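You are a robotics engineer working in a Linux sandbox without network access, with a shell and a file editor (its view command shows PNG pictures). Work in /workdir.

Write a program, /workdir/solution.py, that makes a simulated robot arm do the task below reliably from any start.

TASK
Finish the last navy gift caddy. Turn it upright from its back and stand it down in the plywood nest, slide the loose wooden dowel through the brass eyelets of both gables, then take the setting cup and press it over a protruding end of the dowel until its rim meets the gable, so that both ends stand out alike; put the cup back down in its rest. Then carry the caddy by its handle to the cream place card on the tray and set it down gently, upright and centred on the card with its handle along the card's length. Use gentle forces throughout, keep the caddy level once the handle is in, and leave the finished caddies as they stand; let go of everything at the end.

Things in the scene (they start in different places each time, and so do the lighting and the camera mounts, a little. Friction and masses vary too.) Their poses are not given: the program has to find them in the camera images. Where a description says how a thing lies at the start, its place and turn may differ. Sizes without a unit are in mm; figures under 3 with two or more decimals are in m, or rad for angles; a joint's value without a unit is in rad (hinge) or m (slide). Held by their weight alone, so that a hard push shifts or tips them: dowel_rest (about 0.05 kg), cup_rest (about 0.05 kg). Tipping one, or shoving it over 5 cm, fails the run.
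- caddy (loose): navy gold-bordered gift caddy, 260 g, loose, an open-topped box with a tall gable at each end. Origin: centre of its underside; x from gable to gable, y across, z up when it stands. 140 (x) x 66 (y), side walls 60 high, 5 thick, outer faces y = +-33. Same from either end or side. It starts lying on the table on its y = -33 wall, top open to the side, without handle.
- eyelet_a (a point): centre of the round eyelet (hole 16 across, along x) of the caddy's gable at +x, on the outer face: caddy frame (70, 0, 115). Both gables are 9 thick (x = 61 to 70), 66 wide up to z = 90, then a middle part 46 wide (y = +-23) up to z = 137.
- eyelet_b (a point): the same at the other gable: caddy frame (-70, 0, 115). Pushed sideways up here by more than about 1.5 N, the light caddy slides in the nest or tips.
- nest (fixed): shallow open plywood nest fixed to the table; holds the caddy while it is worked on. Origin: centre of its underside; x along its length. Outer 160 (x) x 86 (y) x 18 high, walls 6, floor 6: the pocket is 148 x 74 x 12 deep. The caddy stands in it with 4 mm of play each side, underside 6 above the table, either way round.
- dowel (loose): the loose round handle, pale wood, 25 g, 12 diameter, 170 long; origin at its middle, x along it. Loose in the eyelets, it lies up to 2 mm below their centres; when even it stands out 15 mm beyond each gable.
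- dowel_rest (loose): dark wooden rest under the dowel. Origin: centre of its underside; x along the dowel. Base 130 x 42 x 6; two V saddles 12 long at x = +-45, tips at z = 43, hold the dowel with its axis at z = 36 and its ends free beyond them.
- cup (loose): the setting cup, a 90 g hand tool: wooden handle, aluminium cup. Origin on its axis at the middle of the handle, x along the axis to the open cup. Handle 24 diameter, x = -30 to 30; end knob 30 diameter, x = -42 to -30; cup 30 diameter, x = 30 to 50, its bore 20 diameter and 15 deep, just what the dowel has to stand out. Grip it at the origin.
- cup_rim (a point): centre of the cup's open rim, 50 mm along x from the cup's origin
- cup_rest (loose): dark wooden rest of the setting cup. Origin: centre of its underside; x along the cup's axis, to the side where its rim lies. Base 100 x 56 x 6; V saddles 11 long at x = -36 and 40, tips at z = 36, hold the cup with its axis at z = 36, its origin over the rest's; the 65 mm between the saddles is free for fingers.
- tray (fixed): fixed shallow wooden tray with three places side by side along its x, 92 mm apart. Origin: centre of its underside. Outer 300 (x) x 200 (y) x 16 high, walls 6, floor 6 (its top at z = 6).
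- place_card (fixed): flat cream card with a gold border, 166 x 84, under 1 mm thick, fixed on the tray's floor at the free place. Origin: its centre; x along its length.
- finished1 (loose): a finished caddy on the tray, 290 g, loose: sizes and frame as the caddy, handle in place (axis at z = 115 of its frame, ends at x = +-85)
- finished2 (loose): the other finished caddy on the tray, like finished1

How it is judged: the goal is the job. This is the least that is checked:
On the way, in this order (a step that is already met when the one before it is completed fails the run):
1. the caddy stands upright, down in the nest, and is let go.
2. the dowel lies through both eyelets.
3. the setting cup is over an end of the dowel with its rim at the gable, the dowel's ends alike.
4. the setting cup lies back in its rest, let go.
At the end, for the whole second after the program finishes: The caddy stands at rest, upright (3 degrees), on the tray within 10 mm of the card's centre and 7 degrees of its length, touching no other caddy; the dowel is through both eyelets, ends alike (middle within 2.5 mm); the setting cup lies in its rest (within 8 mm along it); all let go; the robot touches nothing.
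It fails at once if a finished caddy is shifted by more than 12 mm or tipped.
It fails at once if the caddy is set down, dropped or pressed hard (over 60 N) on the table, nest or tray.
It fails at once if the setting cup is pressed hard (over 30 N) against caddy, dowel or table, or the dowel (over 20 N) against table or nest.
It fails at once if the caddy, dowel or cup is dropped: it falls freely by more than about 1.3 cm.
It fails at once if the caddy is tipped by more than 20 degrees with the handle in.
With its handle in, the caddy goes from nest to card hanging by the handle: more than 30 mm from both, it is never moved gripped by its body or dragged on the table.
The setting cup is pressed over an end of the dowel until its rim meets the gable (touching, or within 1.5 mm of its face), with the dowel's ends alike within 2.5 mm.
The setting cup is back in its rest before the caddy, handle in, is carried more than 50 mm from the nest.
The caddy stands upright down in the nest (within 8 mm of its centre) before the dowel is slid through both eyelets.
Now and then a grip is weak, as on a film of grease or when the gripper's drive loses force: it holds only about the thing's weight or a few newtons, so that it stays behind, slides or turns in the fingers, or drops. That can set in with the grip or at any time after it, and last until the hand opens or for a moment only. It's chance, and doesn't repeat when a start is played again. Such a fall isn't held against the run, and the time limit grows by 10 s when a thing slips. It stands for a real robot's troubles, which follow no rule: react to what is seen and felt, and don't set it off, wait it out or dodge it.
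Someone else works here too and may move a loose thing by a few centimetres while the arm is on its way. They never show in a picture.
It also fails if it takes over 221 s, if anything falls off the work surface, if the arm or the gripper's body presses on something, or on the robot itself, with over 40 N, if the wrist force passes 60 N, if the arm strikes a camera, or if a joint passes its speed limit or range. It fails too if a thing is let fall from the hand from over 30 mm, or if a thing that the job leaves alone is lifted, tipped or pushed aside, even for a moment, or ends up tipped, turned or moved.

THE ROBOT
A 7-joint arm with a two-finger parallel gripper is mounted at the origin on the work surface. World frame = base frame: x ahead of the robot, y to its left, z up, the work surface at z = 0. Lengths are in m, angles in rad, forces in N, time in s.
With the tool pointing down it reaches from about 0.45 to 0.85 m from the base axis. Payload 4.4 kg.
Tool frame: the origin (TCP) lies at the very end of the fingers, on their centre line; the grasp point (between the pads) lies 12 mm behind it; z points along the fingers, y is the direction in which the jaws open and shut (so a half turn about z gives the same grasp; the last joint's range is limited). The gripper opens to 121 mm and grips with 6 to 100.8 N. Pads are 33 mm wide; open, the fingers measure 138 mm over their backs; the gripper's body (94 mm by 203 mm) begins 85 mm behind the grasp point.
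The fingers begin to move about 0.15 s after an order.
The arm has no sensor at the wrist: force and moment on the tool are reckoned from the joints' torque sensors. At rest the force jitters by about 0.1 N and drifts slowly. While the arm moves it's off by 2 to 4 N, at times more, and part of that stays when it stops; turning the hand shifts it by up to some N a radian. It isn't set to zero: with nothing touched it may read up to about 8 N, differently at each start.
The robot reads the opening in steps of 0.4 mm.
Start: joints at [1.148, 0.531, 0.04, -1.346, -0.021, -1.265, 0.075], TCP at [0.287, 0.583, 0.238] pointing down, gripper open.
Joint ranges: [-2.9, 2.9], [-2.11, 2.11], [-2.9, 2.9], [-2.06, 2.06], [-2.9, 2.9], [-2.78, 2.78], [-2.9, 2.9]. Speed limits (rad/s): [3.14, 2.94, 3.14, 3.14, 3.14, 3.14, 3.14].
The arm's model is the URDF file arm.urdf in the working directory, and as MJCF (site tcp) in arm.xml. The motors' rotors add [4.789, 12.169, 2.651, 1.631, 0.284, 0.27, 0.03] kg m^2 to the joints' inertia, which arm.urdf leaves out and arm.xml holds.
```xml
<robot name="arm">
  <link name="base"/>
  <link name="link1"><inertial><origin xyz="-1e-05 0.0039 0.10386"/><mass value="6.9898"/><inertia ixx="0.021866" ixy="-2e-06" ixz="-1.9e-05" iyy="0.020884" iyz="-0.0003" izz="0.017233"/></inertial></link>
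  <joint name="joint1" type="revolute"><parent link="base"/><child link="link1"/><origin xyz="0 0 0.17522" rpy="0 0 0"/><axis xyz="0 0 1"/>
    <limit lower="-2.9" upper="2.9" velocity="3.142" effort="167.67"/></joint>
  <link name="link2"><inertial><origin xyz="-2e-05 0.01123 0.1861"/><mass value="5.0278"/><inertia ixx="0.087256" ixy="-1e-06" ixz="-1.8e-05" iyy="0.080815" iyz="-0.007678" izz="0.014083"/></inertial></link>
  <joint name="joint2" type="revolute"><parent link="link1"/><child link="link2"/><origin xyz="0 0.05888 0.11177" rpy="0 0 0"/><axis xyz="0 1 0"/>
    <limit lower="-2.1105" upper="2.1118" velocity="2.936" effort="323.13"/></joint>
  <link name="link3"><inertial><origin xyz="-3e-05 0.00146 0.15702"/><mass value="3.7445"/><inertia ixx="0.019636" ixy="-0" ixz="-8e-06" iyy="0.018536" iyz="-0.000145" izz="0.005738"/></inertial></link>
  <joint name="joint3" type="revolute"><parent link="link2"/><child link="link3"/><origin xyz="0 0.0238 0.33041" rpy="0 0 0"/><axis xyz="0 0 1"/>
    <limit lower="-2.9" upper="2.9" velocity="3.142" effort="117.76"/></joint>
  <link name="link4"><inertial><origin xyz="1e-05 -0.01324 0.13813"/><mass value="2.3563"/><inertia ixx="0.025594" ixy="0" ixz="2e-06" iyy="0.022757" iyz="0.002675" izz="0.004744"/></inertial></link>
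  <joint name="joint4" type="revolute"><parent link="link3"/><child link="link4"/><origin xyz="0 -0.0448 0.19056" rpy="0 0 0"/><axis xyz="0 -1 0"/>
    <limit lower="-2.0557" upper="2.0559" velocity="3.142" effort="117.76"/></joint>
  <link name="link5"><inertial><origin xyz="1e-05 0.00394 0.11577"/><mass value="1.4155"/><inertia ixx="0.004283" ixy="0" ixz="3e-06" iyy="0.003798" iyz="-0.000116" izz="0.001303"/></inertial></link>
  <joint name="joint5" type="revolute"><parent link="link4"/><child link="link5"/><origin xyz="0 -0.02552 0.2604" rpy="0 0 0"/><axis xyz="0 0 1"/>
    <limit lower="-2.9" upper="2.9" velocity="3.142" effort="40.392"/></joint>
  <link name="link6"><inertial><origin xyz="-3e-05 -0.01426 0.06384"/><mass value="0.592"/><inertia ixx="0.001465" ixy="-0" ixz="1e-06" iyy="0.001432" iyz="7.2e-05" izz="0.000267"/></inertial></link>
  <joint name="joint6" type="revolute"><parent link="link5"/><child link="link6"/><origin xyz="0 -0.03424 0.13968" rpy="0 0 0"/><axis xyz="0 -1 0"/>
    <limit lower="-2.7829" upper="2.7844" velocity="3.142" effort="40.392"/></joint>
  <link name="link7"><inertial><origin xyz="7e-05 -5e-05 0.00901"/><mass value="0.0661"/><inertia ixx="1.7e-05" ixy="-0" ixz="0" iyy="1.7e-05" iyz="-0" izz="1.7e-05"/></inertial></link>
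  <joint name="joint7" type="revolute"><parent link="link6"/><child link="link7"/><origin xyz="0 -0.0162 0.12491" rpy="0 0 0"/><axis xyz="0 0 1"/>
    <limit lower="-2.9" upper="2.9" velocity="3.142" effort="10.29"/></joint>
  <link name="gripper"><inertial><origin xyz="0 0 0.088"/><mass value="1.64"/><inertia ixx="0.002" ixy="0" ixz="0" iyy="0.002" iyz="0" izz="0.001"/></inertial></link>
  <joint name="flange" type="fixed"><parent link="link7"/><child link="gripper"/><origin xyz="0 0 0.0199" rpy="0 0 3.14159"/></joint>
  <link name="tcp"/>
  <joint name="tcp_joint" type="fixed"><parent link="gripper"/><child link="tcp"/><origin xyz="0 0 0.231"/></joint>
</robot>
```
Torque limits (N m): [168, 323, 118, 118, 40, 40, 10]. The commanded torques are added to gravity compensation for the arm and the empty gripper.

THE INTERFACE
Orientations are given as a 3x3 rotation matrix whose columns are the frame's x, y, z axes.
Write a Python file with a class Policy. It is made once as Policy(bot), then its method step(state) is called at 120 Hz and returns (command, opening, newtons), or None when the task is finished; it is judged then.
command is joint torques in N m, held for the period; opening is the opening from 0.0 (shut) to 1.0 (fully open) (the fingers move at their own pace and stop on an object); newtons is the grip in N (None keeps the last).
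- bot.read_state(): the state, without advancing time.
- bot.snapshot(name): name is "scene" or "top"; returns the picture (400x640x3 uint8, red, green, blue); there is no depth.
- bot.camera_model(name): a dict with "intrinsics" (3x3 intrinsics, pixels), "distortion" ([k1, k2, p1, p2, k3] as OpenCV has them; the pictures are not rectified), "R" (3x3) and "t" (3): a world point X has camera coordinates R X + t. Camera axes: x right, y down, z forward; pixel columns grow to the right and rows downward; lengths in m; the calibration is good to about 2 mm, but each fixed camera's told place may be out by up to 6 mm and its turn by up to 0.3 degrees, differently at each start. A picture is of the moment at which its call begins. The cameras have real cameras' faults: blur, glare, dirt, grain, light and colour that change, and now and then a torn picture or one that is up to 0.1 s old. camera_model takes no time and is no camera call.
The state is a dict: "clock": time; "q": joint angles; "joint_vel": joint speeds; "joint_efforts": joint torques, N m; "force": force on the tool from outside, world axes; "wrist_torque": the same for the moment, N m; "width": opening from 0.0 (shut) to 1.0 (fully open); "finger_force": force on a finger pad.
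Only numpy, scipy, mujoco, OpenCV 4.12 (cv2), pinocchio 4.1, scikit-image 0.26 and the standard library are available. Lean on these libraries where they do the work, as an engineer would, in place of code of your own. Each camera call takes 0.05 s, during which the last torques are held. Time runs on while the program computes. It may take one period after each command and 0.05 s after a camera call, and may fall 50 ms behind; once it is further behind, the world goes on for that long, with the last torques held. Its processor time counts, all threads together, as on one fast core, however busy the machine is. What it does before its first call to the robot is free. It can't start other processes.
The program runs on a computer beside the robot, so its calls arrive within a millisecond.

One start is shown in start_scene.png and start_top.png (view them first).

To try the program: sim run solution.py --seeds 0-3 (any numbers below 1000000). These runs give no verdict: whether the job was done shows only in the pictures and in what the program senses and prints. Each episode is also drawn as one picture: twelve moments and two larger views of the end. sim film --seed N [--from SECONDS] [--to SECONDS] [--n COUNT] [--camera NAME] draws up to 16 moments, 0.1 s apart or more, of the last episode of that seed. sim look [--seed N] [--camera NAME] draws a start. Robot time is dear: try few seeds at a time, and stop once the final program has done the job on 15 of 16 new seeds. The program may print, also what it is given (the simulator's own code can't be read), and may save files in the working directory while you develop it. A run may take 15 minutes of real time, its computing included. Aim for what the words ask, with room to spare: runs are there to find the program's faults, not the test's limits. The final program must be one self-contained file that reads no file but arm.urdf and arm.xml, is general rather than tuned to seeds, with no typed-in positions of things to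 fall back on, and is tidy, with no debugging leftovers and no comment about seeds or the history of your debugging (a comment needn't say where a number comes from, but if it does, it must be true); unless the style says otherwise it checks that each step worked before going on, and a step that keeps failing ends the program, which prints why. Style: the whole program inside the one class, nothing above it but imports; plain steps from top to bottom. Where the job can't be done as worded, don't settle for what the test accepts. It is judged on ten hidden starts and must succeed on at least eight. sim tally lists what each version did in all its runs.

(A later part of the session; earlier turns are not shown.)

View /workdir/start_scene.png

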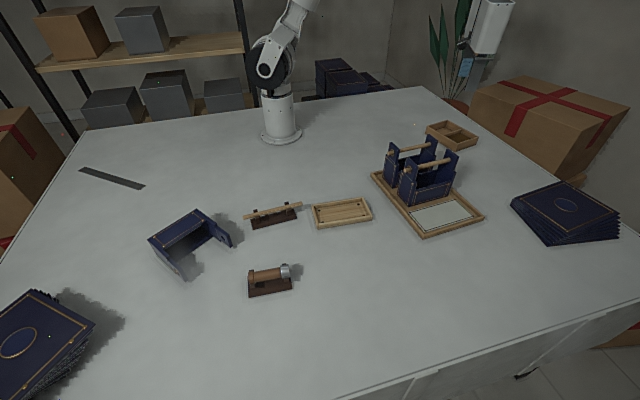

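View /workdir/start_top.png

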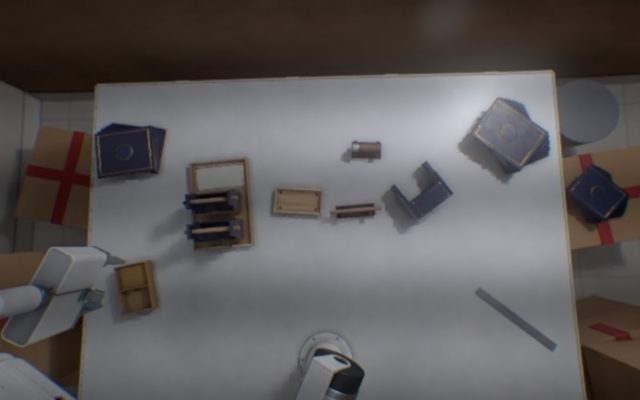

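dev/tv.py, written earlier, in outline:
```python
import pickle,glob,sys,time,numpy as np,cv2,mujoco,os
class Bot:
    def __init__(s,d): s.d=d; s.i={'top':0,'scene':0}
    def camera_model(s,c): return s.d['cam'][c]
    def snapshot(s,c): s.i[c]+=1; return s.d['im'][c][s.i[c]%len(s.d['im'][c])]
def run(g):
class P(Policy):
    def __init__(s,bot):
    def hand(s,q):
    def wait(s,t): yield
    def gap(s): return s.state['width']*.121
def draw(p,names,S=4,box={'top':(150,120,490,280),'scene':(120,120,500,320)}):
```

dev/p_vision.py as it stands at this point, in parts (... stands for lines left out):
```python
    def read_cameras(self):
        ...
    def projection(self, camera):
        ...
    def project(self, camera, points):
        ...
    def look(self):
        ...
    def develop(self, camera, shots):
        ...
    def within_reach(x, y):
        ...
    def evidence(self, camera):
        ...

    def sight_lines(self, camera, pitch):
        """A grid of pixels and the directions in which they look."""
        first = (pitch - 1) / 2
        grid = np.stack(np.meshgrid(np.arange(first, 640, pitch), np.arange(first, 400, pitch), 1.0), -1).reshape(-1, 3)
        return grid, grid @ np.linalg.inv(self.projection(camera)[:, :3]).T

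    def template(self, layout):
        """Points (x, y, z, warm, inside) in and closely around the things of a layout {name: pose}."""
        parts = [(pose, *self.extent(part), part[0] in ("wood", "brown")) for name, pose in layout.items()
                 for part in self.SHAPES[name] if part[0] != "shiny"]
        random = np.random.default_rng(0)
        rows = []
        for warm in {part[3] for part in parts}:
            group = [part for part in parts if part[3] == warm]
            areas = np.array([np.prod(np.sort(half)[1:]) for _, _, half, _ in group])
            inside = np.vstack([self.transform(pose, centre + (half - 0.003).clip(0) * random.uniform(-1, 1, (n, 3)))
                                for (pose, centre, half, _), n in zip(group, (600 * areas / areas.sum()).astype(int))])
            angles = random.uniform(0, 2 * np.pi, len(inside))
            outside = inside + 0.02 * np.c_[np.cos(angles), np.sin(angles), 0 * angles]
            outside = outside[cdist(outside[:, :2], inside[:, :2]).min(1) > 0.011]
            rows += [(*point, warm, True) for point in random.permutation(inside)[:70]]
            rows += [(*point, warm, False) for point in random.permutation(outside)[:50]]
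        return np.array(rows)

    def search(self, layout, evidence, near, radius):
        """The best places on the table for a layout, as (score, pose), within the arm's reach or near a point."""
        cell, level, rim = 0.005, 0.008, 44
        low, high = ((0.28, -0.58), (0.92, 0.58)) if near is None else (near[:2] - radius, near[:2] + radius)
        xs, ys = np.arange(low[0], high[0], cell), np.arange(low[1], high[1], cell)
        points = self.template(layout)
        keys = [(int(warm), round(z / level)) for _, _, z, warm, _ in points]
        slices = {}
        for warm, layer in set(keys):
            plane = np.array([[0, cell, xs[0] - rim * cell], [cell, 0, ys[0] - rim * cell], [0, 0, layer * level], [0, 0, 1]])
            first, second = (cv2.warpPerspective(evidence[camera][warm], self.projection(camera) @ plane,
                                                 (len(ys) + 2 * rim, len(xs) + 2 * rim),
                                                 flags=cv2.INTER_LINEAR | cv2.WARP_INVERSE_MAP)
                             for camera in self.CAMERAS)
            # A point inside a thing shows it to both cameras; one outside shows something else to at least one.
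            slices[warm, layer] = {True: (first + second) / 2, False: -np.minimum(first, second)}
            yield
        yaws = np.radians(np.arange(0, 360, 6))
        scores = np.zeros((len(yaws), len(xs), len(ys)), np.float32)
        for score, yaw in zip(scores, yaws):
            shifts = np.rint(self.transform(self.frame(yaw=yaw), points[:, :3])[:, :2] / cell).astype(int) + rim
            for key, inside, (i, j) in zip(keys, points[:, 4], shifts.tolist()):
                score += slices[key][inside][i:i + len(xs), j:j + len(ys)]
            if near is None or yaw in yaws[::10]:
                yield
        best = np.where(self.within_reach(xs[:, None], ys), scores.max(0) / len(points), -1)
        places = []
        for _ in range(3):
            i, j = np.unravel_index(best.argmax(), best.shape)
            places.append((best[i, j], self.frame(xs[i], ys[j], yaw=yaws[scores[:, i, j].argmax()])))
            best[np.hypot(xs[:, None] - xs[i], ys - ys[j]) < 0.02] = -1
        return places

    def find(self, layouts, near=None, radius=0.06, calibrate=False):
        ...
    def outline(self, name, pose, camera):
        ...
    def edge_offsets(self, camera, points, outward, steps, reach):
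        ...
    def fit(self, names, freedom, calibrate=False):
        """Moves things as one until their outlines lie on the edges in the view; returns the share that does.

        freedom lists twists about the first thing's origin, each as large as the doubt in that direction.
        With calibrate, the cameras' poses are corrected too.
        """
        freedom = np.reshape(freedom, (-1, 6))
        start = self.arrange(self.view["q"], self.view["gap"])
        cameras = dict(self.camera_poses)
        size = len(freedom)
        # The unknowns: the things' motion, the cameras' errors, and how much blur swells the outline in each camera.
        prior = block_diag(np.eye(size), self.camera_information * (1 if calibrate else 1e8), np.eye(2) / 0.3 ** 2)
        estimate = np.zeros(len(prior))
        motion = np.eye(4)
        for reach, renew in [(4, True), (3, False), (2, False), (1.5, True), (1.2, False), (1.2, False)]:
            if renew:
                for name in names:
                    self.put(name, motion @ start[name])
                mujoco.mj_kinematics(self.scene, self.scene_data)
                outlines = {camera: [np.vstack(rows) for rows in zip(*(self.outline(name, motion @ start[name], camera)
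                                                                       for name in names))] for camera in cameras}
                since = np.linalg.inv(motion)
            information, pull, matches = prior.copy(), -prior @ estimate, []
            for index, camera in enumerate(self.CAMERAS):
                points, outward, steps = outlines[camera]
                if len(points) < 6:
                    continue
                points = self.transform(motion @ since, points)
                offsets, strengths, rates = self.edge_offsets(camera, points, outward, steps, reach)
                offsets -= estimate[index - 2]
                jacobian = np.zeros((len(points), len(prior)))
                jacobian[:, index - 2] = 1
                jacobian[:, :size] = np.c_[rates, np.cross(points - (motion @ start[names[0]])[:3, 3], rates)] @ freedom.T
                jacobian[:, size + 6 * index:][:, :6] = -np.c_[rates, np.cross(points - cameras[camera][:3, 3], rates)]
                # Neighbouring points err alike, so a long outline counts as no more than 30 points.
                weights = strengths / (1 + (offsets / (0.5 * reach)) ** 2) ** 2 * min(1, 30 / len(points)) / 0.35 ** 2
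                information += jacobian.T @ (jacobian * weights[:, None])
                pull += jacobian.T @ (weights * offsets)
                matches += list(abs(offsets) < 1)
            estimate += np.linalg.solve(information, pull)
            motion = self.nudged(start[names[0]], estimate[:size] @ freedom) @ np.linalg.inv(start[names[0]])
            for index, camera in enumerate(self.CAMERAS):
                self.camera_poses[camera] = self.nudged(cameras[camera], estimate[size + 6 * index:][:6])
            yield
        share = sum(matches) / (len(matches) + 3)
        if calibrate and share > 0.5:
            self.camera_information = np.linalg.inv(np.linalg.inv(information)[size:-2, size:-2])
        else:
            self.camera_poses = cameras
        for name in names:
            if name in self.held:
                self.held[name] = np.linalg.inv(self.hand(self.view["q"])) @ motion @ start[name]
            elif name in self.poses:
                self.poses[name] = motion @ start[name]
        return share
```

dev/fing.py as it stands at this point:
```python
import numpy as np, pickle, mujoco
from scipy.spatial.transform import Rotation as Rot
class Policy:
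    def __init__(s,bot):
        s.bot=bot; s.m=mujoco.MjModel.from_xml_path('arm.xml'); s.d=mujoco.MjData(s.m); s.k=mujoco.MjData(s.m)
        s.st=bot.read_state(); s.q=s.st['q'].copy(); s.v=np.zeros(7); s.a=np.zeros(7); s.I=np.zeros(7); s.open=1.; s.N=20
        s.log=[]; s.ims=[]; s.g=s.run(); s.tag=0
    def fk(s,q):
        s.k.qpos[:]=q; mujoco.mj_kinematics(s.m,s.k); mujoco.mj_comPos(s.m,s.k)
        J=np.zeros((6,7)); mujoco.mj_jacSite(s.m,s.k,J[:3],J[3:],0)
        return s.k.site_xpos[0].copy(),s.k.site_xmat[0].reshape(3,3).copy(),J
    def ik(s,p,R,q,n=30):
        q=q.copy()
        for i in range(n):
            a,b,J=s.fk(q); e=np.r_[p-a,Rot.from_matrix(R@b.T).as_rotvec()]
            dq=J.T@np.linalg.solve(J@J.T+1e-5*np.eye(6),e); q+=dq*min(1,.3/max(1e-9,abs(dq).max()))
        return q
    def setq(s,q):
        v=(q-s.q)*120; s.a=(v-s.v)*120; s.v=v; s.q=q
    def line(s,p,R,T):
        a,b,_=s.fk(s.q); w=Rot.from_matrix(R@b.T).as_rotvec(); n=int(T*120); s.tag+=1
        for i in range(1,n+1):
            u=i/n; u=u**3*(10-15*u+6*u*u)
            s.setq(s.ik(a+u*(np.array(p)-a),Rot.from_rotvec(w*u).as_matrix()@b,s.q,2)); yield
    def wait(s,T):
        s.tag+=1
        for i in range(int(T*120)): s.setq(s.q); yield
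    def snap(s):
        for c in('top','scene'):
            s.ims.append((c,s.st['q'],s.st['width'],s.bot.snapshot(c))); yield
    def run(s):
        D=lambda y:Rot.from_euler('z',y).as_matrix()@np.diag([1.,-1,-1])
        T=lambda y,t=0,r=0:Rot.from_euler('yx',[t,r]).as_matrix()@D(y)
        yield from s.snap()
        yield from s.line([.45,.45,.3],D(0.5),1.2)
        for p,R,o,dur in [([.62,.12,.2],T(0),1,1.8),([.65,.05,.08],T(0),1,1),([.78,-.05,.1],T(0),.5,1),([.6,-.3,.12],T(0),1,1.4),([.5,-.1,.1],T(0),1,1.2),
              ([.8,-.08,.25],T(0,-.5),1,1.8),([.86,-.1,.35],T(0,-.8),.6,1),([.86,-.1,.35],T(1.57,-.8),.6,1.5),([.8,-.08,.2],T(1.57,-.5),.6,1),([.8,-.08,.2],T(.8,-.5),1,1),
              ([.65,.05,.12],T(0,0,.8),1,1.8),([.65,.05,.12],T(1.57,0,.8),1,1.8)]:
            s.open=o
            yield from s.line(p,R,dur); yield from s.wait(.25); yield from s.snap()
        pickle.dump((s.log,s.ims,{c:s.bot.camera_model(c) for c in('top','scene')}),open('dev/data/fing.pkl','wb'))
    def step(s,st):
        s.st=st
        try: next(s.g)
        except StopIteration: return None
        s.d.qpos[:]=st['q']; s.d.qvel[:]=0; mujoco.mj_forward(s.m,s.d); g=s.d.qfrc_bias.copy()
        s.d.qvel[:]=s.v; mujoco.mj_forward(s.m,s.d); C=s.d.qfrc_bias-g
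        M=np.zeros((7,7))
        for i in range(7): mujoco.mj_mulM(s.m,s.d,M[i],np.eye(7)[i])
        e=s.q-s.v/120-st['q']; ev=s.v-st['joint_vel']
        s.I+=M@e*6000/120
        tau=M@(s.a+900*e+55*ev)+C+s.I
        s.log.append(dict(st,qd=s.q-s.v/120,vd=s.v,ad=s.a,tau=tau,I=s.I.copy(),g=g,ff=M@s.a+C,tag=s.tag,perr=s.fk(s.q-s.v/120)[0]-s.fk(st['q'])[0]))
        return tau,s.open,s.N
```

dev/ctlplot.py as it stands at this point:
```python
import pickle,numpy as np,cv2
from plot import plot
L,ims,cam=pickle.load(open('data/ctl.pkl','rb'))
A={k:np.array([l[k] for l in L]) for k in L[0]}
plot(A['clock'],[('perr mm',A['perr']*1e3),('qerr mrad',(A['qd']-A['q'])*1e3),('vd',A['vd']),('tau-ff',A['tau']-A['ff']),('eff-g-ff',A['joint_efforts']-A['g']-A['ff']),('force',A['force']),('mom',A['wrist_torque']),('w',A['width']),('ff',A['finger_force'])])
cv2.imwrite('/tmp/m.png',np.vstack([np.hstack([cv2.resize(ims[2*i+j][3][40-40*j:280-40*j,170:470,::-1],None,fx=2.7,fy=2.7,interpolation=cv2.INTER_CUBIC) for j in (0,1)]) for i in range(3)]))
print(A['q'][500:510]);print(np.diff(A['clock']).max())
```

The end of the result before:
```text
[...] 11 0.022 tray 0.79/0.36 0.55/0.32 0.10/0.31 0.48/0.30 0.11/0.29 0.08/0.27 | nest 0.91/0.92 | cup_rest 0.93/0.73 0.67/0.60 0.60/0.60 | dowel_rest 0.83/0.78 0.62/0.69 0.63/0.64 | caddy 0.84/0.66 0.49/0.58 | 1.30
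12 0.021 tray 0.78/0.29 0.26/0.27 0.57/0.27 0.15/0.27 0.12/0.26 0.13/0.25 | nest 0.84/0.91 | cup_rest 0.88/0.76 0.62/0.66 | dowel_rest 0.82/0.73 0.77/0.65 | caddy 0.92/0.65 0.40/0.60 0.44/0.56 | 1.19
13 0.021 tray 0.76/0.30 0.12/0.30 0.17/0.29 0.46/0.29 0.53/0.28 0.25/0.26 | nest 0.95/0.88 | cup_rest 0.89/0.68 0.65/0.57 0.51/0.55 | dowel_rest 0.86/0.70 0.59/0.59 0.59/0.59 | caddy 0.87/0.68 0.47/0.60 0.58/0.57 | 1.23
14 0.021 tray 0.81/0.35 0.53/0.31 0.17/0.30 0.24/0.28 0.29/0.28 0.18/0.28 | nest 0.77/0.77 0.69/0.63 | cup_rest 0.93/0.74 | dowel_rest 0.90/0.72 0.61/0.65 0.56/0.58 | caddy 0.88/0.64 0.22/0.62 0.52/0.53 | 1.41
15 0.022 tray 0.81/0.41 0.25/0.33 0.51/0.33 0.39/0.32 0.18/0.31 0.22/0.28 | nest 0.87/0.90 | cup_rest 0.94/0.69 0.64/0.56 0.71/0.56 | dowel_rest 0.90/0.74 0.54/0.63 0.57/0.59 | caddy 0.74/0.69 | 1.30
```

```bash
cd /workdir/dev; python - <<'E'
s=open('p_vision.py').read()
a=s.index("    def template"); b=s.index("    def search")
s=s[:a]+'''    def template(self, layout):
        """Points (x, y, z, warm, inside) in and closely around the things of a layout {name: pose}."""
        parts = [(pose, *self.extent(part), part[0]) for name, pose in layout.items() for part in self.SHAPES[name]]
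        random = np.random.default_rng(0)
        rows = []
        for warm, materials in enumerate([("navy", "dark"), ("wood", "brown")]):
            group = [part[:3] for part in parts if part[3] in materials]
            if not group:
                continue
            areas = np.array([np.prod(np.sort(half)[1:]) for _, _, half in group])
            inside = np.vstack([self.transform(pose, centre + (half - 0.003).clip(0) * random.uniform(-1, 1, (n, 3)))
                                for (pose, centre, half), n in zip(group, (900 * areas / areas.sum()).astype(int))])
            angles = random.uniform(0, 2 * np.pi, 400)
            outside = random.choice(inside, 400) + 0.02 * np.c_[np.cos(angles), np.sin(angles), 0 * angles]
            outside = outside[cdist(outside[:, :2], inside[:, :2]).min(1) > 0.011]
            for pose, centre, half, material in parts:
                if material not in materials:
                    local = self.transform(np.linalg.inv(pose), inside) - centre
                    inside = inside[(local[:, 2] > -half[2]) | (abs(local[:, :2]) > half[:2]).any(1)]
            rows += [(*point, warm, True) for point in random.permutation(inside)[:70]]
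            rows += [(*point, warm, False) for point in outside[:50]]
        return np.array(rows)

'''+s[b:]
s=s.replace("matches += list(abs(offsets) < 1)","matches.append([(abs(offsets) < 1).sum(), len(offsets) + 3])")
s=s.replace("share = sum(matches) / (len(matches) + 3)","# Dirt or glare may spoil one camera's view, so the better of two full views counts most.\n        hits, counts = np.reshape(matches or [0, 1], (-1, 2)).T\n        share = (hits.sum() / counts.sum() + (hits / counts)[counts > counts.max() / 2].max()) / 2")
open('p_vision.py','w').write(s)
E
OMP_NUM_THREADS=1 python tv.py
```

View /tmp/v8.png

```text
0 0.038 tray 0.90/0.55 0.58/0.44 | nest 0.79/0.87 | cup_rest 0.89/0.73 0.69/0.69 | dowel_rest 0.89/0.67 0.58/0.60 0.55/0.57 | caddy 0.73/0.54 0.46/0.46 0.59/0.45 | 1.06
1 0.022 tray 0.88/0.55 0.52/0.44 | nest 0.95/0.83 0.66/0.73 0.94/0.68 | cup_rest 0.92/0.58 0.63/0.54 0.63/0.53 | dowel_rest 0.90/0.72 0.56/0.61 0.56/0.59 | caddy 0.23/0.62 0.88/0.57 0.27/0.53 | 1.22
2 0.021 tray 0.86/0.37 0.22/0.31 0.48/0.30 0.44/0.28 | nest 0.82/0.86 | cup_rest 0.91/0.78 0.69/0.70 | dowel_rest 0.96/0.75 0.62/0.61 0.58/0.61 | caddy 0.82/0.75 | 1.11
3 0.023 tray 0.86/0.46 0.41/0.34 0.35/0.33 | nest 0.91/0.90 | cup_rest 0.91/0.67 0.68/0.64 0.58/0.56 | dowel_rest 0.91/0.71 0.57/0.59 0.55/0.59 | caddy 0.87/0.71 0.46/0.59 | 1.04
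4 0.024 tray 0.88/0.45 0.56/0.34 0.27/0.33 0.51/0.33 | nest 0.93/0.88 0.66/0.75 | cup_rest 0.92/0.74 0.74/0.67 0.73/0.66 | dowel_rest 0.76/0.82 0.67/0.70 | caddy 0.92/0.70 0.28/0.61 0.45/0.59 | 1.13
5 0.021 tray 0.79/0.39 0.26/0.29 0.51/0.29 0.46/0.26 | nest 0.91/0.86 | cup_rest 0.88/0.71 0.66/0.68 0.60/0.62 | dowel_rest 0.83/0.73 0.60/0.62 0.59/0.59 | caddy 0.89/0.69 0.47/0.60 0.39/0.55 | 1.15
6 0.021 tray 0.88/0.44 0.52/0.34 0.52/0.34 0.32/0.31 | nest 0.96/0.85 0.65/0.73 | cup_rest 0.93/0.68 0.71/0.63 0.53/0.61 | dowel_rest 0.82/0.76 0.61/0.67 0.68/0.65 | caddy 0.89/0.64 0.13/0.63 0.44/0.60 | 1.41
7 0.021 tray 0.88/0.40 0.49/0.34 0.47/0.33 0.51/0.32 | nest 0.91/0.91 | cup_rest 0.93/0.76 0.66/0.73 0.70/0.62 | dowel_rest 0.77/0.79 0.56/0.65 | caddy 0.87/0.80 0.40/0.67 | 1.11
8 0.021 tray 0.85/0.32 0.71/0.30 0.35/0.27 0.46/0.25 0.23/0.22 0.19/0.20 | nest 0.72/0.63 0.55/0.56 0.72/0.50 | cup_rest 0.95/0.74 0.72/0.71 0.78/0.62 | dowel_rest 0.77/0.75 0.55/0.65 0.56/0.61 | caddy 0.88/0.79 | 1.16
9 0.021 tray 0.88/0.54 0.84/0.40 0.49/0.40 0.53/0.40 | nest 0.90/0.91 | cup_rest 0.91/0.69 0.69/0.68 0.60/0.65 | dowel_rest 0.93/0.84 0.60/0.70 | caddy 0.84/0.79 | 1.05
10 0.022 tray 0.89/0.45 0.60/0.38 0.44/0.36 0.45/0.36 | nest 0.90/0.93 | cup_rest 0.92/0.77 0.64/0.72 0.78/0.65 | dowel_rest 0.95/0.76 0.59/0.65 0.56/0.62 | caddy 0.75/0.75 0.52/0.62 | 1.06
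11 0.021 tray 0.85/0.47 0.51/0.38 0.62/0.34 0.52/0.32 | nest 0.93/0.92 0.65/0.77 | cup_rest 0.91/0.72 0.68/0.68 0.46/0.64 | dowel_rest 0.82/0.80 0.64/0.68 0.80/0.68 | caddy 0.88/0.74 0.48/0.62 0.17/0.59 | 1.12
12 0.028 tray 0.87/0.41 0.85/0.30 0.23/0.27 0.28/0.27 0.55/0.27 | nest 0.89/0.92 | cup_rest 0.90/0.76 0.65/0.74 0.63/0.64 | dowel_rest 0.77/0.77 0.78/0.66 0.62/0.65 | caddy 0.93/0.77 0.42/0.71 0.42/0.66 | 1.29
13 0.022 tray 0.84/0.42 0.53/0.31 0.28/0.31 0.61/0.30 | nest 0.93/0.88 | cup_rest 0.90/0.73 0.66/0.69 0.66/0.61 | dowel_rest 0.90/0.77 0.60/0.63 | caddy 0.87/0.82 0.45/0.75 | 1.06
14 0.021 tray 0.87/0.47 0.55/0.36 | nest 0.79/0.77 0.70/0.66 | cup_rest 0.92/0.79 0.68/0.72 | dowel_rest 0.91/0.80 0.62/0.66 | caddy 0.91/0.77 0.55/0.70 | 0.95
15 0.021 tray 0.87/0.54 0.60/0.41 | nest 0.89/0.90 | cup_rest 0.92/0.69 0.66/0.66 0.75/0.61 | dowel_rest 0.92/0.74 0.57/0.62 0.55/0.60 | caddy 0.82/0.77 | 0.94
```

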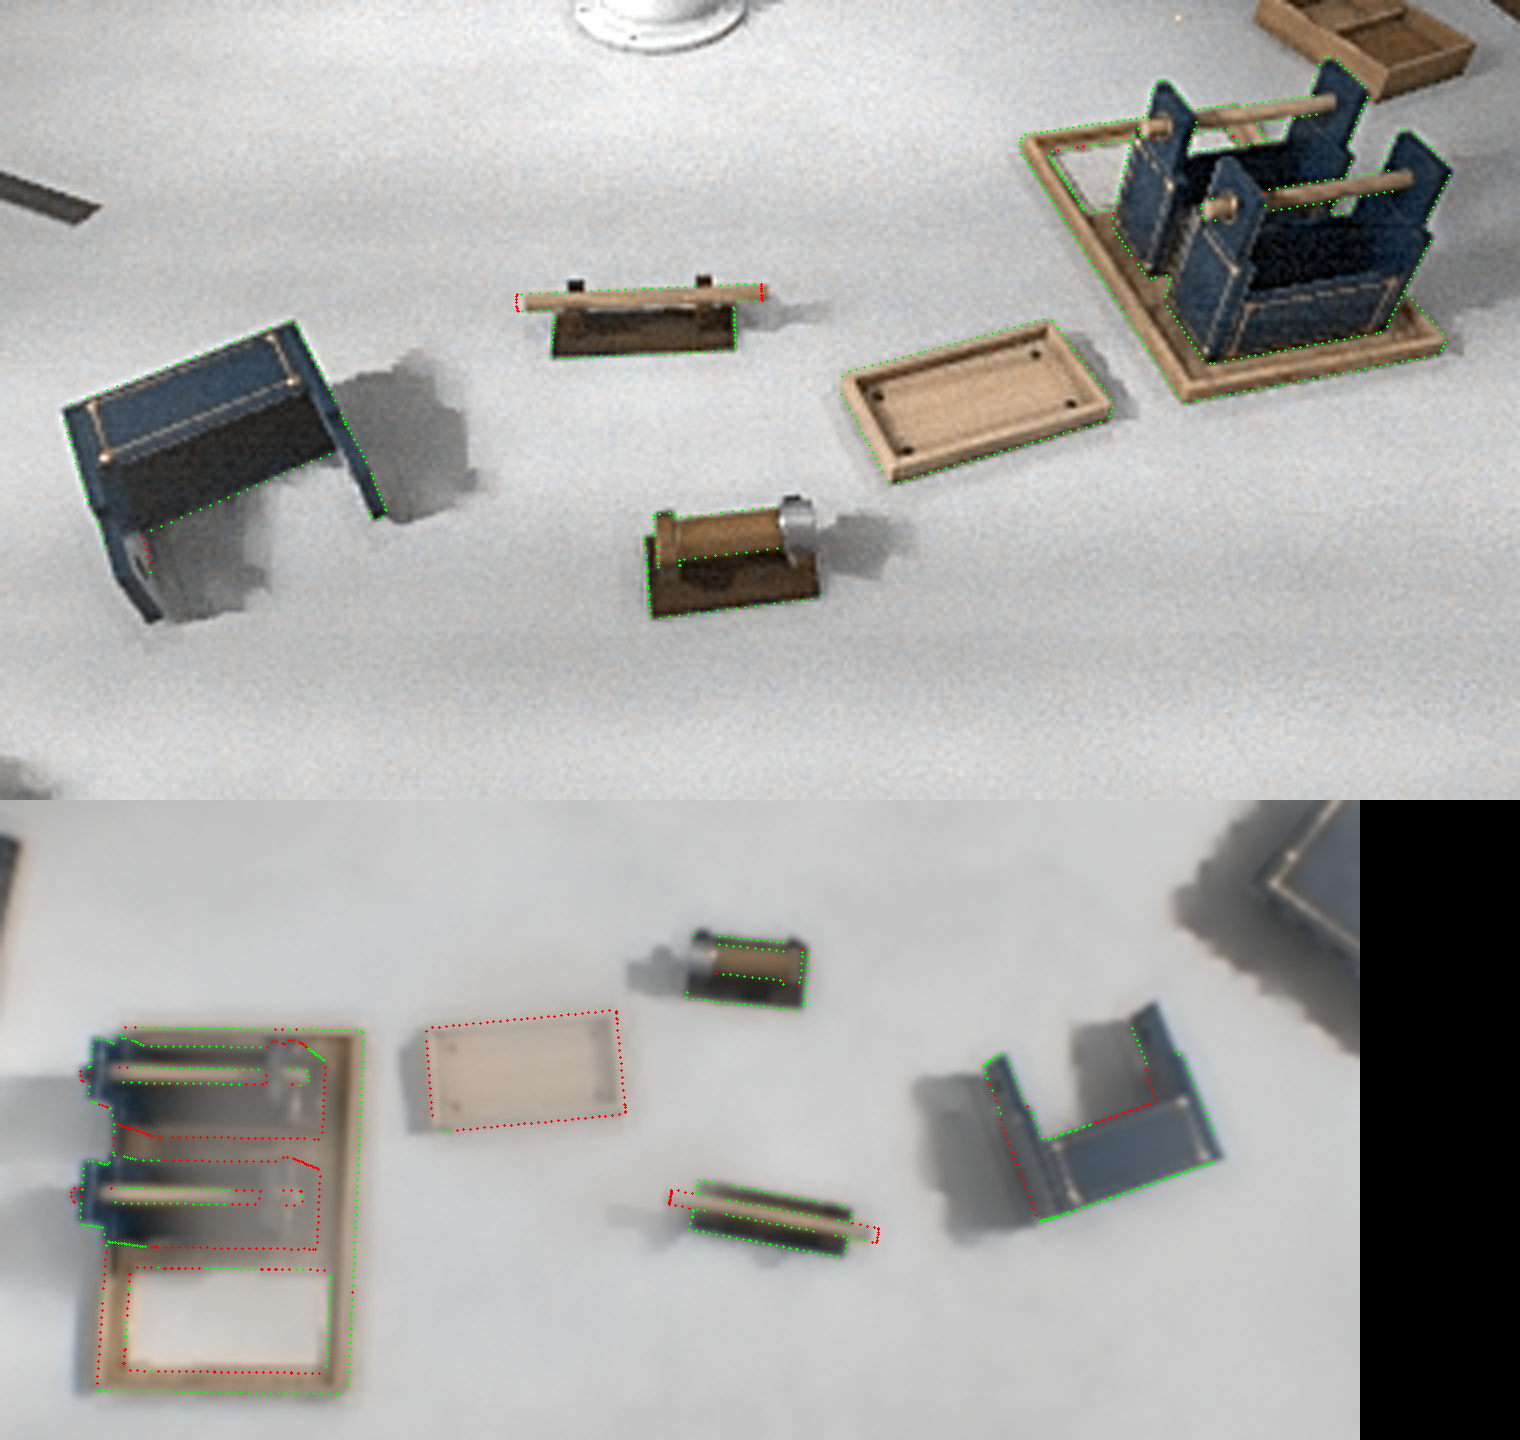

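```bash
cd /workdir/dev; cat > tf.py <<'E'
from tv import *
L,ims,cam=pickle.load(open('dev/data/fing.pkl','rb'))
def load(p,k):
    p.bot.d['im']={c:[im] for c,q,w,im in ims[2*k:2*k+2]}; p.state={'q':ims[2*k][1],'width':ims[2*k][2]}; run(p.look())
def fresh():
    p=P(Bot({'cam':cam})); load(p,0); survey(p); p.v0=p.view; return p
def resid(p):
    for k in range(1,13):
        load(p,k); poses=p.arrange(p.view['q'],p.view['gap']); o=[]
        for c in p.CAMERAS:
            A=[];b=[];n=0
            for f in p.FINGERS:
                P_,ow,st=p.outline(f,poses[f],c); n+=len(P_)
                if len(P_)==0: continue
                off,w,r=p.edge_offsets(c,P_,ow,st,1.5); m=abs(off)<1.5
                r=(r@p.camera_poses[c][:3,:2])[m]*1e-3; A+=list(np.c_[r,np.ones(m.sum())]); b+=list(off[m])
            if len(b)>10: x=np.linalg.lstsq(np.array(A),b,rcond=None)[0]; o.append(f'{c} {len(b)}/{n} {x} sd{np.std(b-np.array(A)@x):.2f}')
        print(k,*o)
def refit(p):
    p.view=p.v0
    for g in (['tray','card','finished1','finished2'],['nest'],['cup_rest','cup'],['dowel_rest'],['caddy']):
        run(p.fit(g,p.SLIDING)); print(g[0],p.poses[g[0]][:2,3]*1e3,end=' ')
    print()
for ks in ([],range(1,13),[2],[3],[5],[4],[2,3,5],[2,4],[11,12],[3,11]):
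    P.note=lambda *a:None
    p=fresh(); c0=P(Bot({'cam':cam})).camera_poses
    sh=[]
    for k in ks: load(p,k); sh.append(run(p.fit(p.FINGERS,[],True)))
    print(ks,np.array(sh),[p.twist(c0[c],p.camera_poses[c])*1e3 for c in c0]); refit(p)
    if len(ks)>10:
        resid(p); o=[]
        for k in (2,3,5,11): load(p,k); o.append(draw(p,p.FINGERS,S=3,box={'top':(180,100,480,260),'scene':(180,110,480,270)}))
        cv2.imwrite('/tmp/m.png',np.vstack([np.hstack(o[:2]),np.hstack(o[2:])]))
E
OMP_NUM_THREADS=1 python tf.py
```

View /tmp/m.png

```text
1.41
[] [] [array([ 0.42, -0.25,  2.32, -0.3 ,  0.64, -0.04]), array([-0.67,  0.87, -1.78,  1.95,  0.03,  0.16])]
tray [461.17 395.48] nest [545.57  86.41] cup_rest [ 673.85 -109.54] dowel_rest [ 451.92 -105.24] caddy [ 494.95 -384.55] 
1.18
range(1, 13) [0.76 0.91 0.85 0.48 0.85 0.67 0.69 0.87 0.89 0.75 0.9  0.94] [array([ 1.36, -3.05,  0.81,  2.04,  2.62, -1.83]), array([-3.14,  0.03, -3.05,  2.46, -2.01,  0.79])]
tray [461.06 395.86] nest [545.67  85.99] cup_rest [ 674.   -110.12] dowel_rest [ 451.92 -105.53] caddy [ 495.15 -384.72] 
1 scene 49/56 [-0.08 -1.3   0.25] sd0.55
2 scene 41/41 [ 0.32 -0.38  0.04] sd0.35
3 scene 36/36 [ 0.33 -0.22 -0.02] sd0.36
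4 scene 31/50 [ 0.66  3.61 -0.01] sd0.59
5 scene 55/56 [0.32 2.43 0.29] sd0.44
6 scene 41/54 [ 0.34 -0.32  0.05] sd0.45
7 scene 54/72 [-0.06 -0.31  0.33] sd0.45 top 12/12 [-0.03 -0.03 -0.32] sd0.18
8 scene 42/43 [0.4  0.53 0.04] sd0.41
9 scene 25/25 [-0.17 -0.4   0.04] sd0.23
10 scene 46/49 [-0.81 -0.72  0.1 ] sd0.52
11 scene 47/47 [-1.25 -0.16  0.07] sd0.37 top 26/26 [ 0.62 -0.58 -0.43] sd0.13
12 scene 30/30 [-1.24 -0.14 -0.03] sd0.14 top 50/50 [ 0.91 -0.21 -0.21] sd0.29
1.02
[2] [0.91] [array([ 1.1 , -1.28,  1.84, -0.38,  0.84,  0.39]), array([-0.19,  0.27, -2.33,  1.3 , -0.34,  0.42])]
tray [461.9  393.79] nest [546.4   84.95] cup_rest [ 674.69 -110.8 ] dowel_rest [ 452.85 -106.6 ] caddy [ 495.96 -385.76] 
0.99
[3] [0.88] [array([ 0.94, -2.05,  1.62,  0.61,  1.07, -0.18]), array([-0.2 ,  0.88, -2.18,  1.04, -0.08,  0.9 ])]
tray [461.47 394.3 ] nest [546.12  85.13] cup_rest [ 674.48 -110.69] dowel_rest [ 452.6  -106.43] caddy [ 495.83 -385.55] 
1.06
[5] [0.85] [array([ 0.45, -0.9 ,  2.04, -0.15,  0.67,  0.26]), array([-0.53,  0.51, -2.11,  1.59, -0.04,  0.51])]
tray [461.2  394.55] nest [545.73  85.6 ] cup_rest [ 674.04 -110.23] dowel_rest [ 452.17 -106.01] caddy [ 495.3  -385.21] 
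1.11
[4] [0.56] [array([-1.53, -1.2 ,  2.27, -0.49,  0.75, -0.48]), array([-1.58,  0.54, -1.7 ,  1.6 ,  0.87, -0.36])]
tray [459.5  394.62] nest [543.7   85.57] cup_rest [ 671.86 -110.42] dowel_rest [ 449.94 -106.03] caddy [ 492.82 -385.36] 
1.19
[2, 3, 5] [0.91 0.85 0.85] [array([ 0.6 , -2.31,  0.65,  0.88,  1.53, -1.25]), array([ 0.03,  0.85, -3.03,  1.42, -0.16,  0.18])]
tray [462.01 394.33] nest [546.38  85.3 ] cup_rest [ 674.48 -110.4 ] dowel_rest [ 452.8  -105.91] caddy [ 495.76 -384.81] 
1.05
[2, 4] [0.91 0.49] [array([ 1.1 , -1.28,  1.84, -0.38,  0.84,  0.39]), array([-0.19,  0.27, -2.33,  1.3 , -0.34,  0.42])]
tray [461.9  393.79] nest [546.4   84.95] cup_rest [ 674.69 -110.8 ] dowel_rest [ 452.85 -106.6 ] caddy [ 495.96 -385.76] 
1.11
[11, 12] [0.92 0.94] [array([ 0.83,  0.18, -0.49, -0.07,  3.4 , -0.32]), array([-2.74,  1.29, -4.94,  1.95, -1.88,  0.69])]
tray [461.24 395.27] nest [545.63  86.6 ] cup_rest [ 673.74 -108.9 ] dowel_rest [ 452.03 -104.58] caddy [ 495.07 -383.38] 
1.10
[3, 11] [0.88 0.93] [array([ 0.31, -2.8 ,  1.56,  1.39,  2.04, -2.26]), array([-2.5 ,  1.66, -1.57,  1.41, -0.66, -0.09])]
tray [460.5  396.12] nest [544.83  86.19] cup_rest [ 673.06 -110.07] dowel_rest [ 450.9  -105.38] caddy [ 493.87 -384.76]
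```

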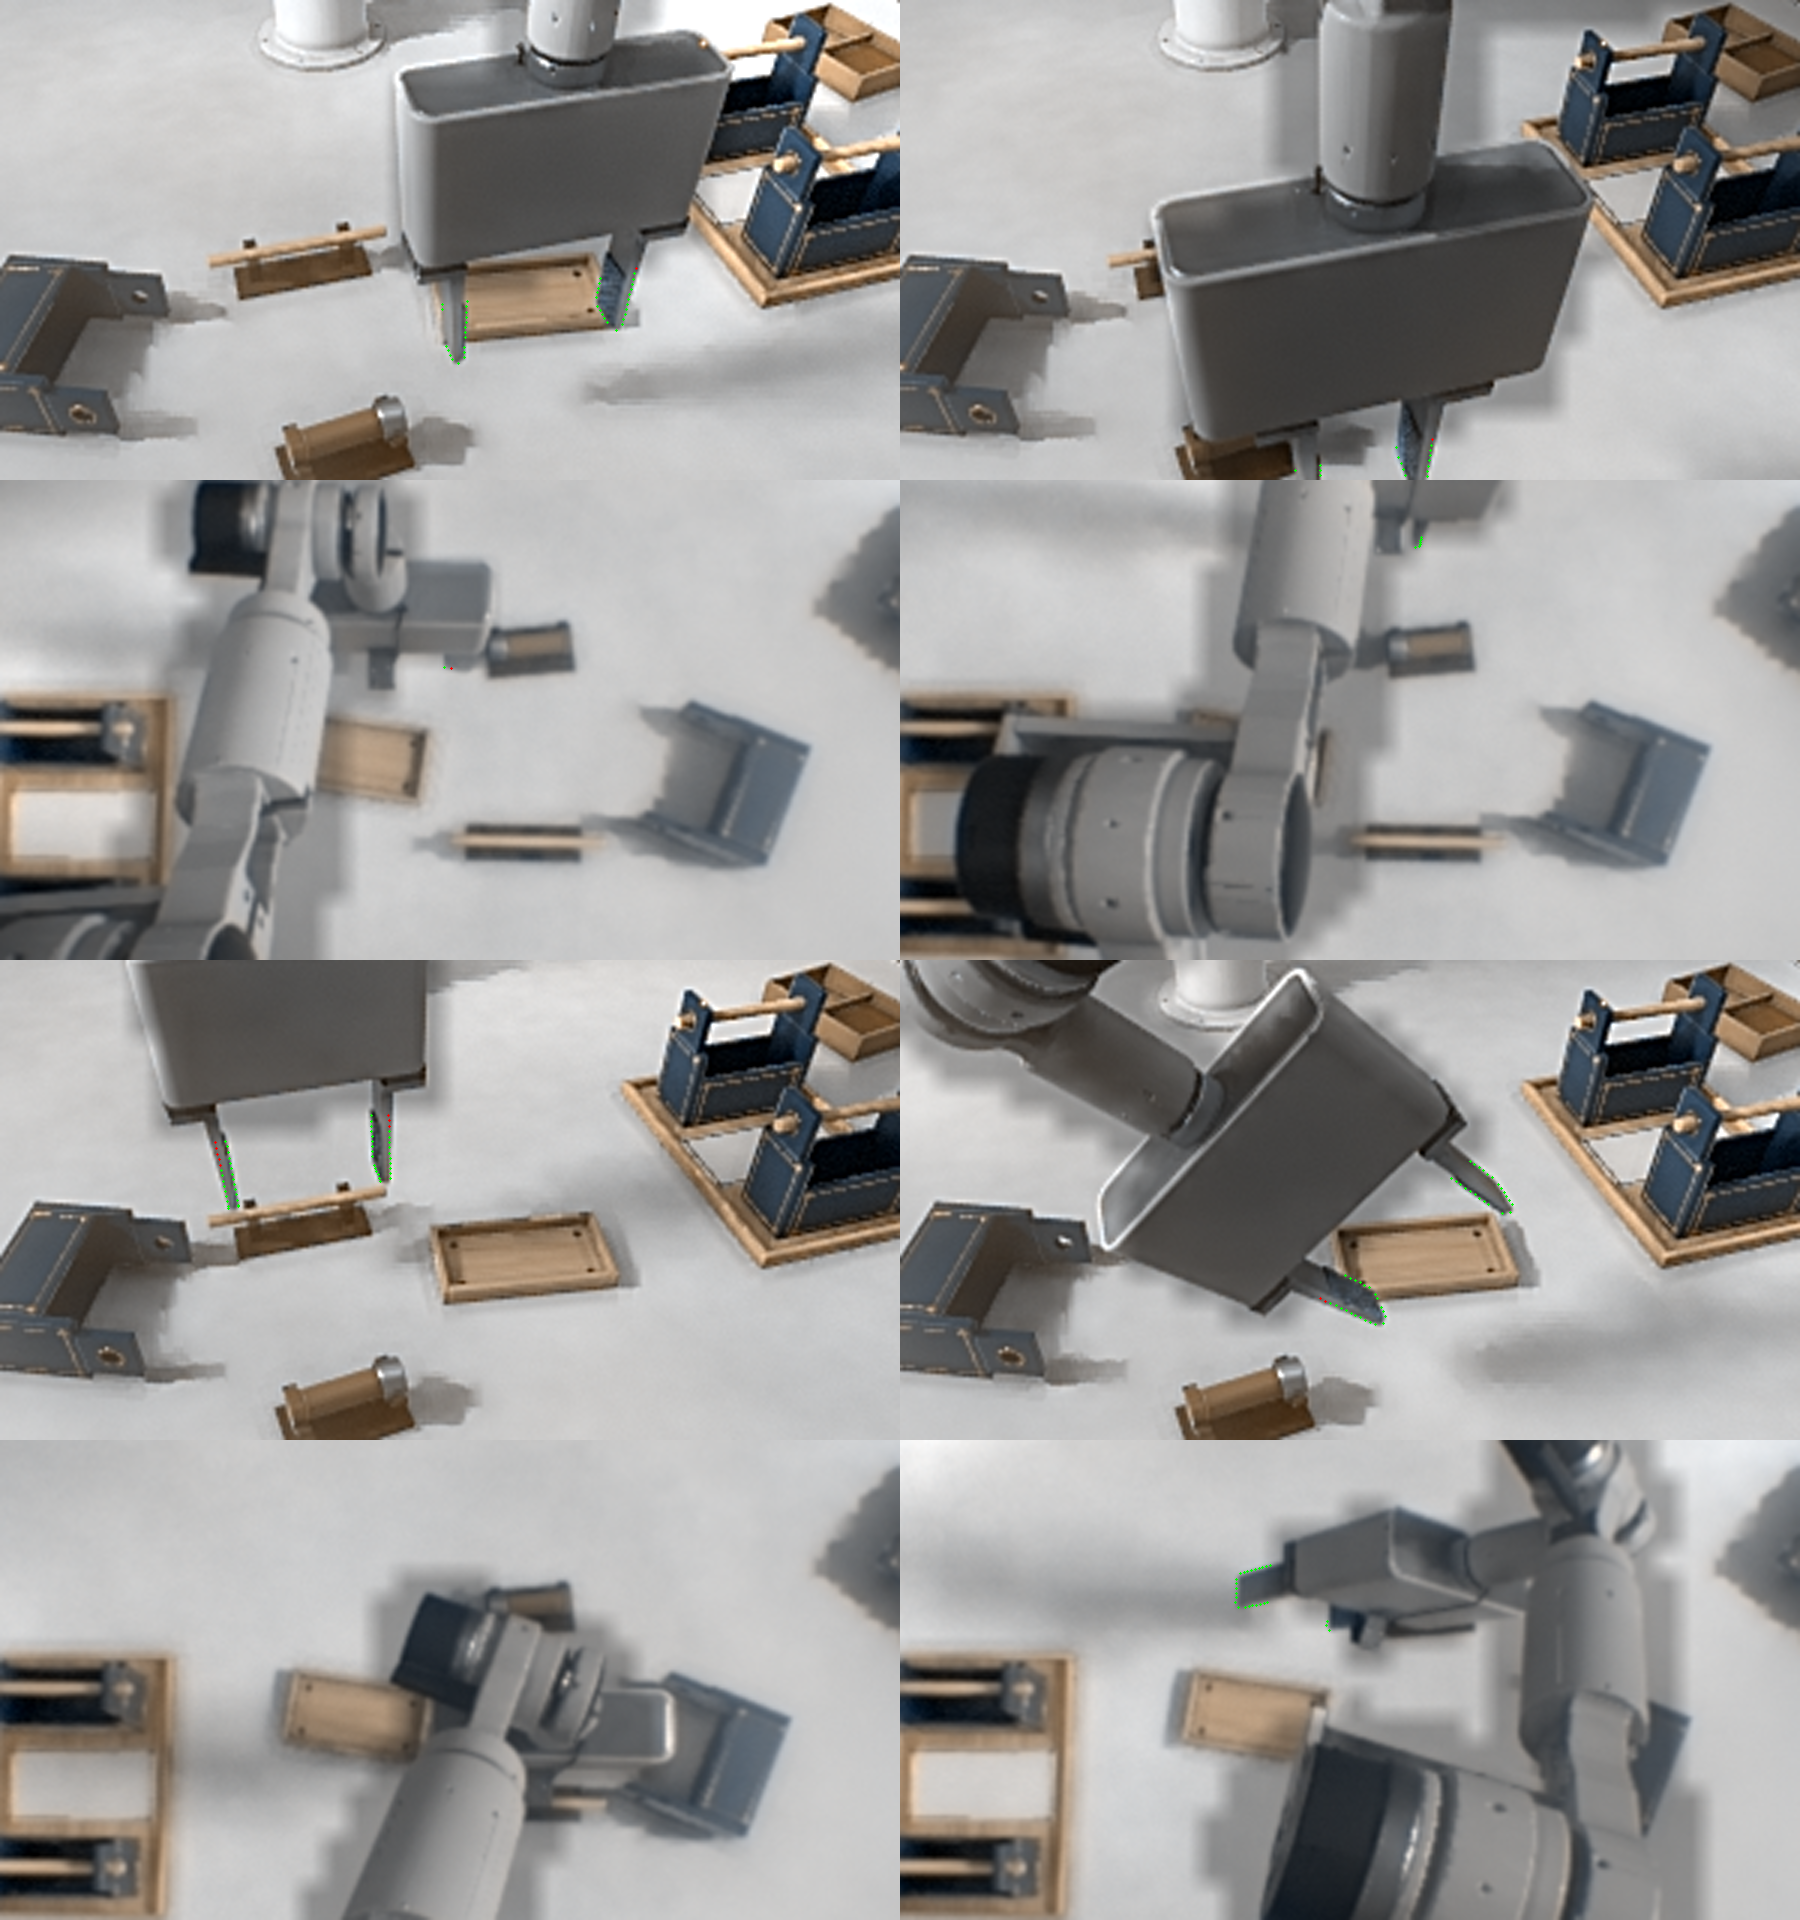

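```bash
cd /workdir/dev; cat > tf2.py <<'E'
exec(open('/workdir/dev/tf.py').read().split('for ks in')[0])
P.note=lambda *a:None
p=fresh()
for k in range(1,13): load(p,k); run(p.fit(p.FINGERS,[],True))
A=[];b=[];K=[];Z=[]
for k in range(1,13):
    load(p,k); poses=p.arrange(p.view['q'],p.view['gap'])
    for ci,c in enumerate(p.CAMERAS):
        for f,sg in zip(p.FINGERS,(1,-1)):
            P_,ow,st=p.outline(f,poses[f],c)
            if len(P_)==0: continue
            off,w,r=p.edge_offsets(c,P_,ow,st,2.); loc=p.transform(np.linalg.inv(poses[f]),P_)*1e3; rl=r@poses[f][:3,:3]*1e-3
            for o,ww,rr,l,q,X in zip(off,w,r,loc,rl,P_):
                if abs(o)>2.5: continue
                row=np.zeros(12+2+2+10); row[6*ci:6*ci+6]=-np.r_[rr,np.cross(X-p.camera_poses[c][:3,3],rr)]*1e-3; row[12+ci]=1
                row[14]=q[2]*(l[2]>-.01); row[15]=q[0]*l[0]/16.5
                t=(sg*l[1]-.5)/8; h=np.maximum(0,1-abs(-l[2]/20-np.arange(5)))
                row[16:21]=q[1]*sg*(1-t)*h; row[21:26]=q[1]*sg*t*h
                A.append(row); b.append(o); K.append(k*2+ci)
A=np.array(A);b=np.array(b);K=np.array(K);w=np.ones(len(b))
for i in range(8):
    x=np.linalg.solve(A.T@(A*w[:,None])+np.diag([.1]*12+[3,3]+[.05]*12),A.T@(w*b)); r=b-A@x; w=1/(1+(r/.4)**2)
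print(x[:12],'swell',x[12:14],'tip,halfw',x[14:16],'in',x[16:21]+.5,'out',x[21:]+8.5,np.median(abs(r)))
for k in np.unique(K):
    m=K==k; ci=k%2; B=np.c_[A[m][:,6*ci:6*ci+3]@p.camera_poses[p.CAMERAS[ci]][:3,:2]]*-1
    print(k//2,p.CAMERAS[ci],m.sum(),np.linalg.lstsq(B*w[m,None],r[m]*w[m],rcond=None)[0],np.median(abs(r[m])).round(2))
E
OMP_NUM_THREADS=1 python tf2.py
```

```text
1.09
[-1.11 -0.09  1.37  0.24 -2.56 -0.38  0.04 -0.24 -0.34  0.49 -0.13 -0.28] swell [-0.06 -0.31] tip,halfw [-0.58 -0.17] in [ 0.61  0.23 -0.03  1.47  3.36] out [ 7.97  9.17 10.22 11.51 11.77] 0.13033047055618494
1 scene 55 [-0.01  0.03] 0.13
2 scene 42 [ 0.21 -0.16] 0.14
2 top 1 [-0.89 -0.05] 0.28
3 scene 36 [-0.02 -0.17] 0.1
3 top 7 [0.36 0.5 ] 0.16
4 scene 37 [0.2  0.52] 0.2
5 scene 56 [0.05 0.36] 0.12
6 scene 53 [ 0.03 -0.16] 0.16
7 scene 69 [-0.09 -0.13] 0.27
7 top 12 [-0.22 -0.27] 0.18
8 scene 43 [0.16 0.17] 0.22
9 scene 25 [-0.06 -0.09] 0.11
10 scene 49 [-0.21 -0.11] 0.23
11 scene 47 [-0.22 -0.16] 0.08
11 top 26 [ 0.13 -0.21] 0.1
12 scene 30 [-0.14 -0.06] 0.08
12 top 50 [-0.02  0.08] 0.07
```

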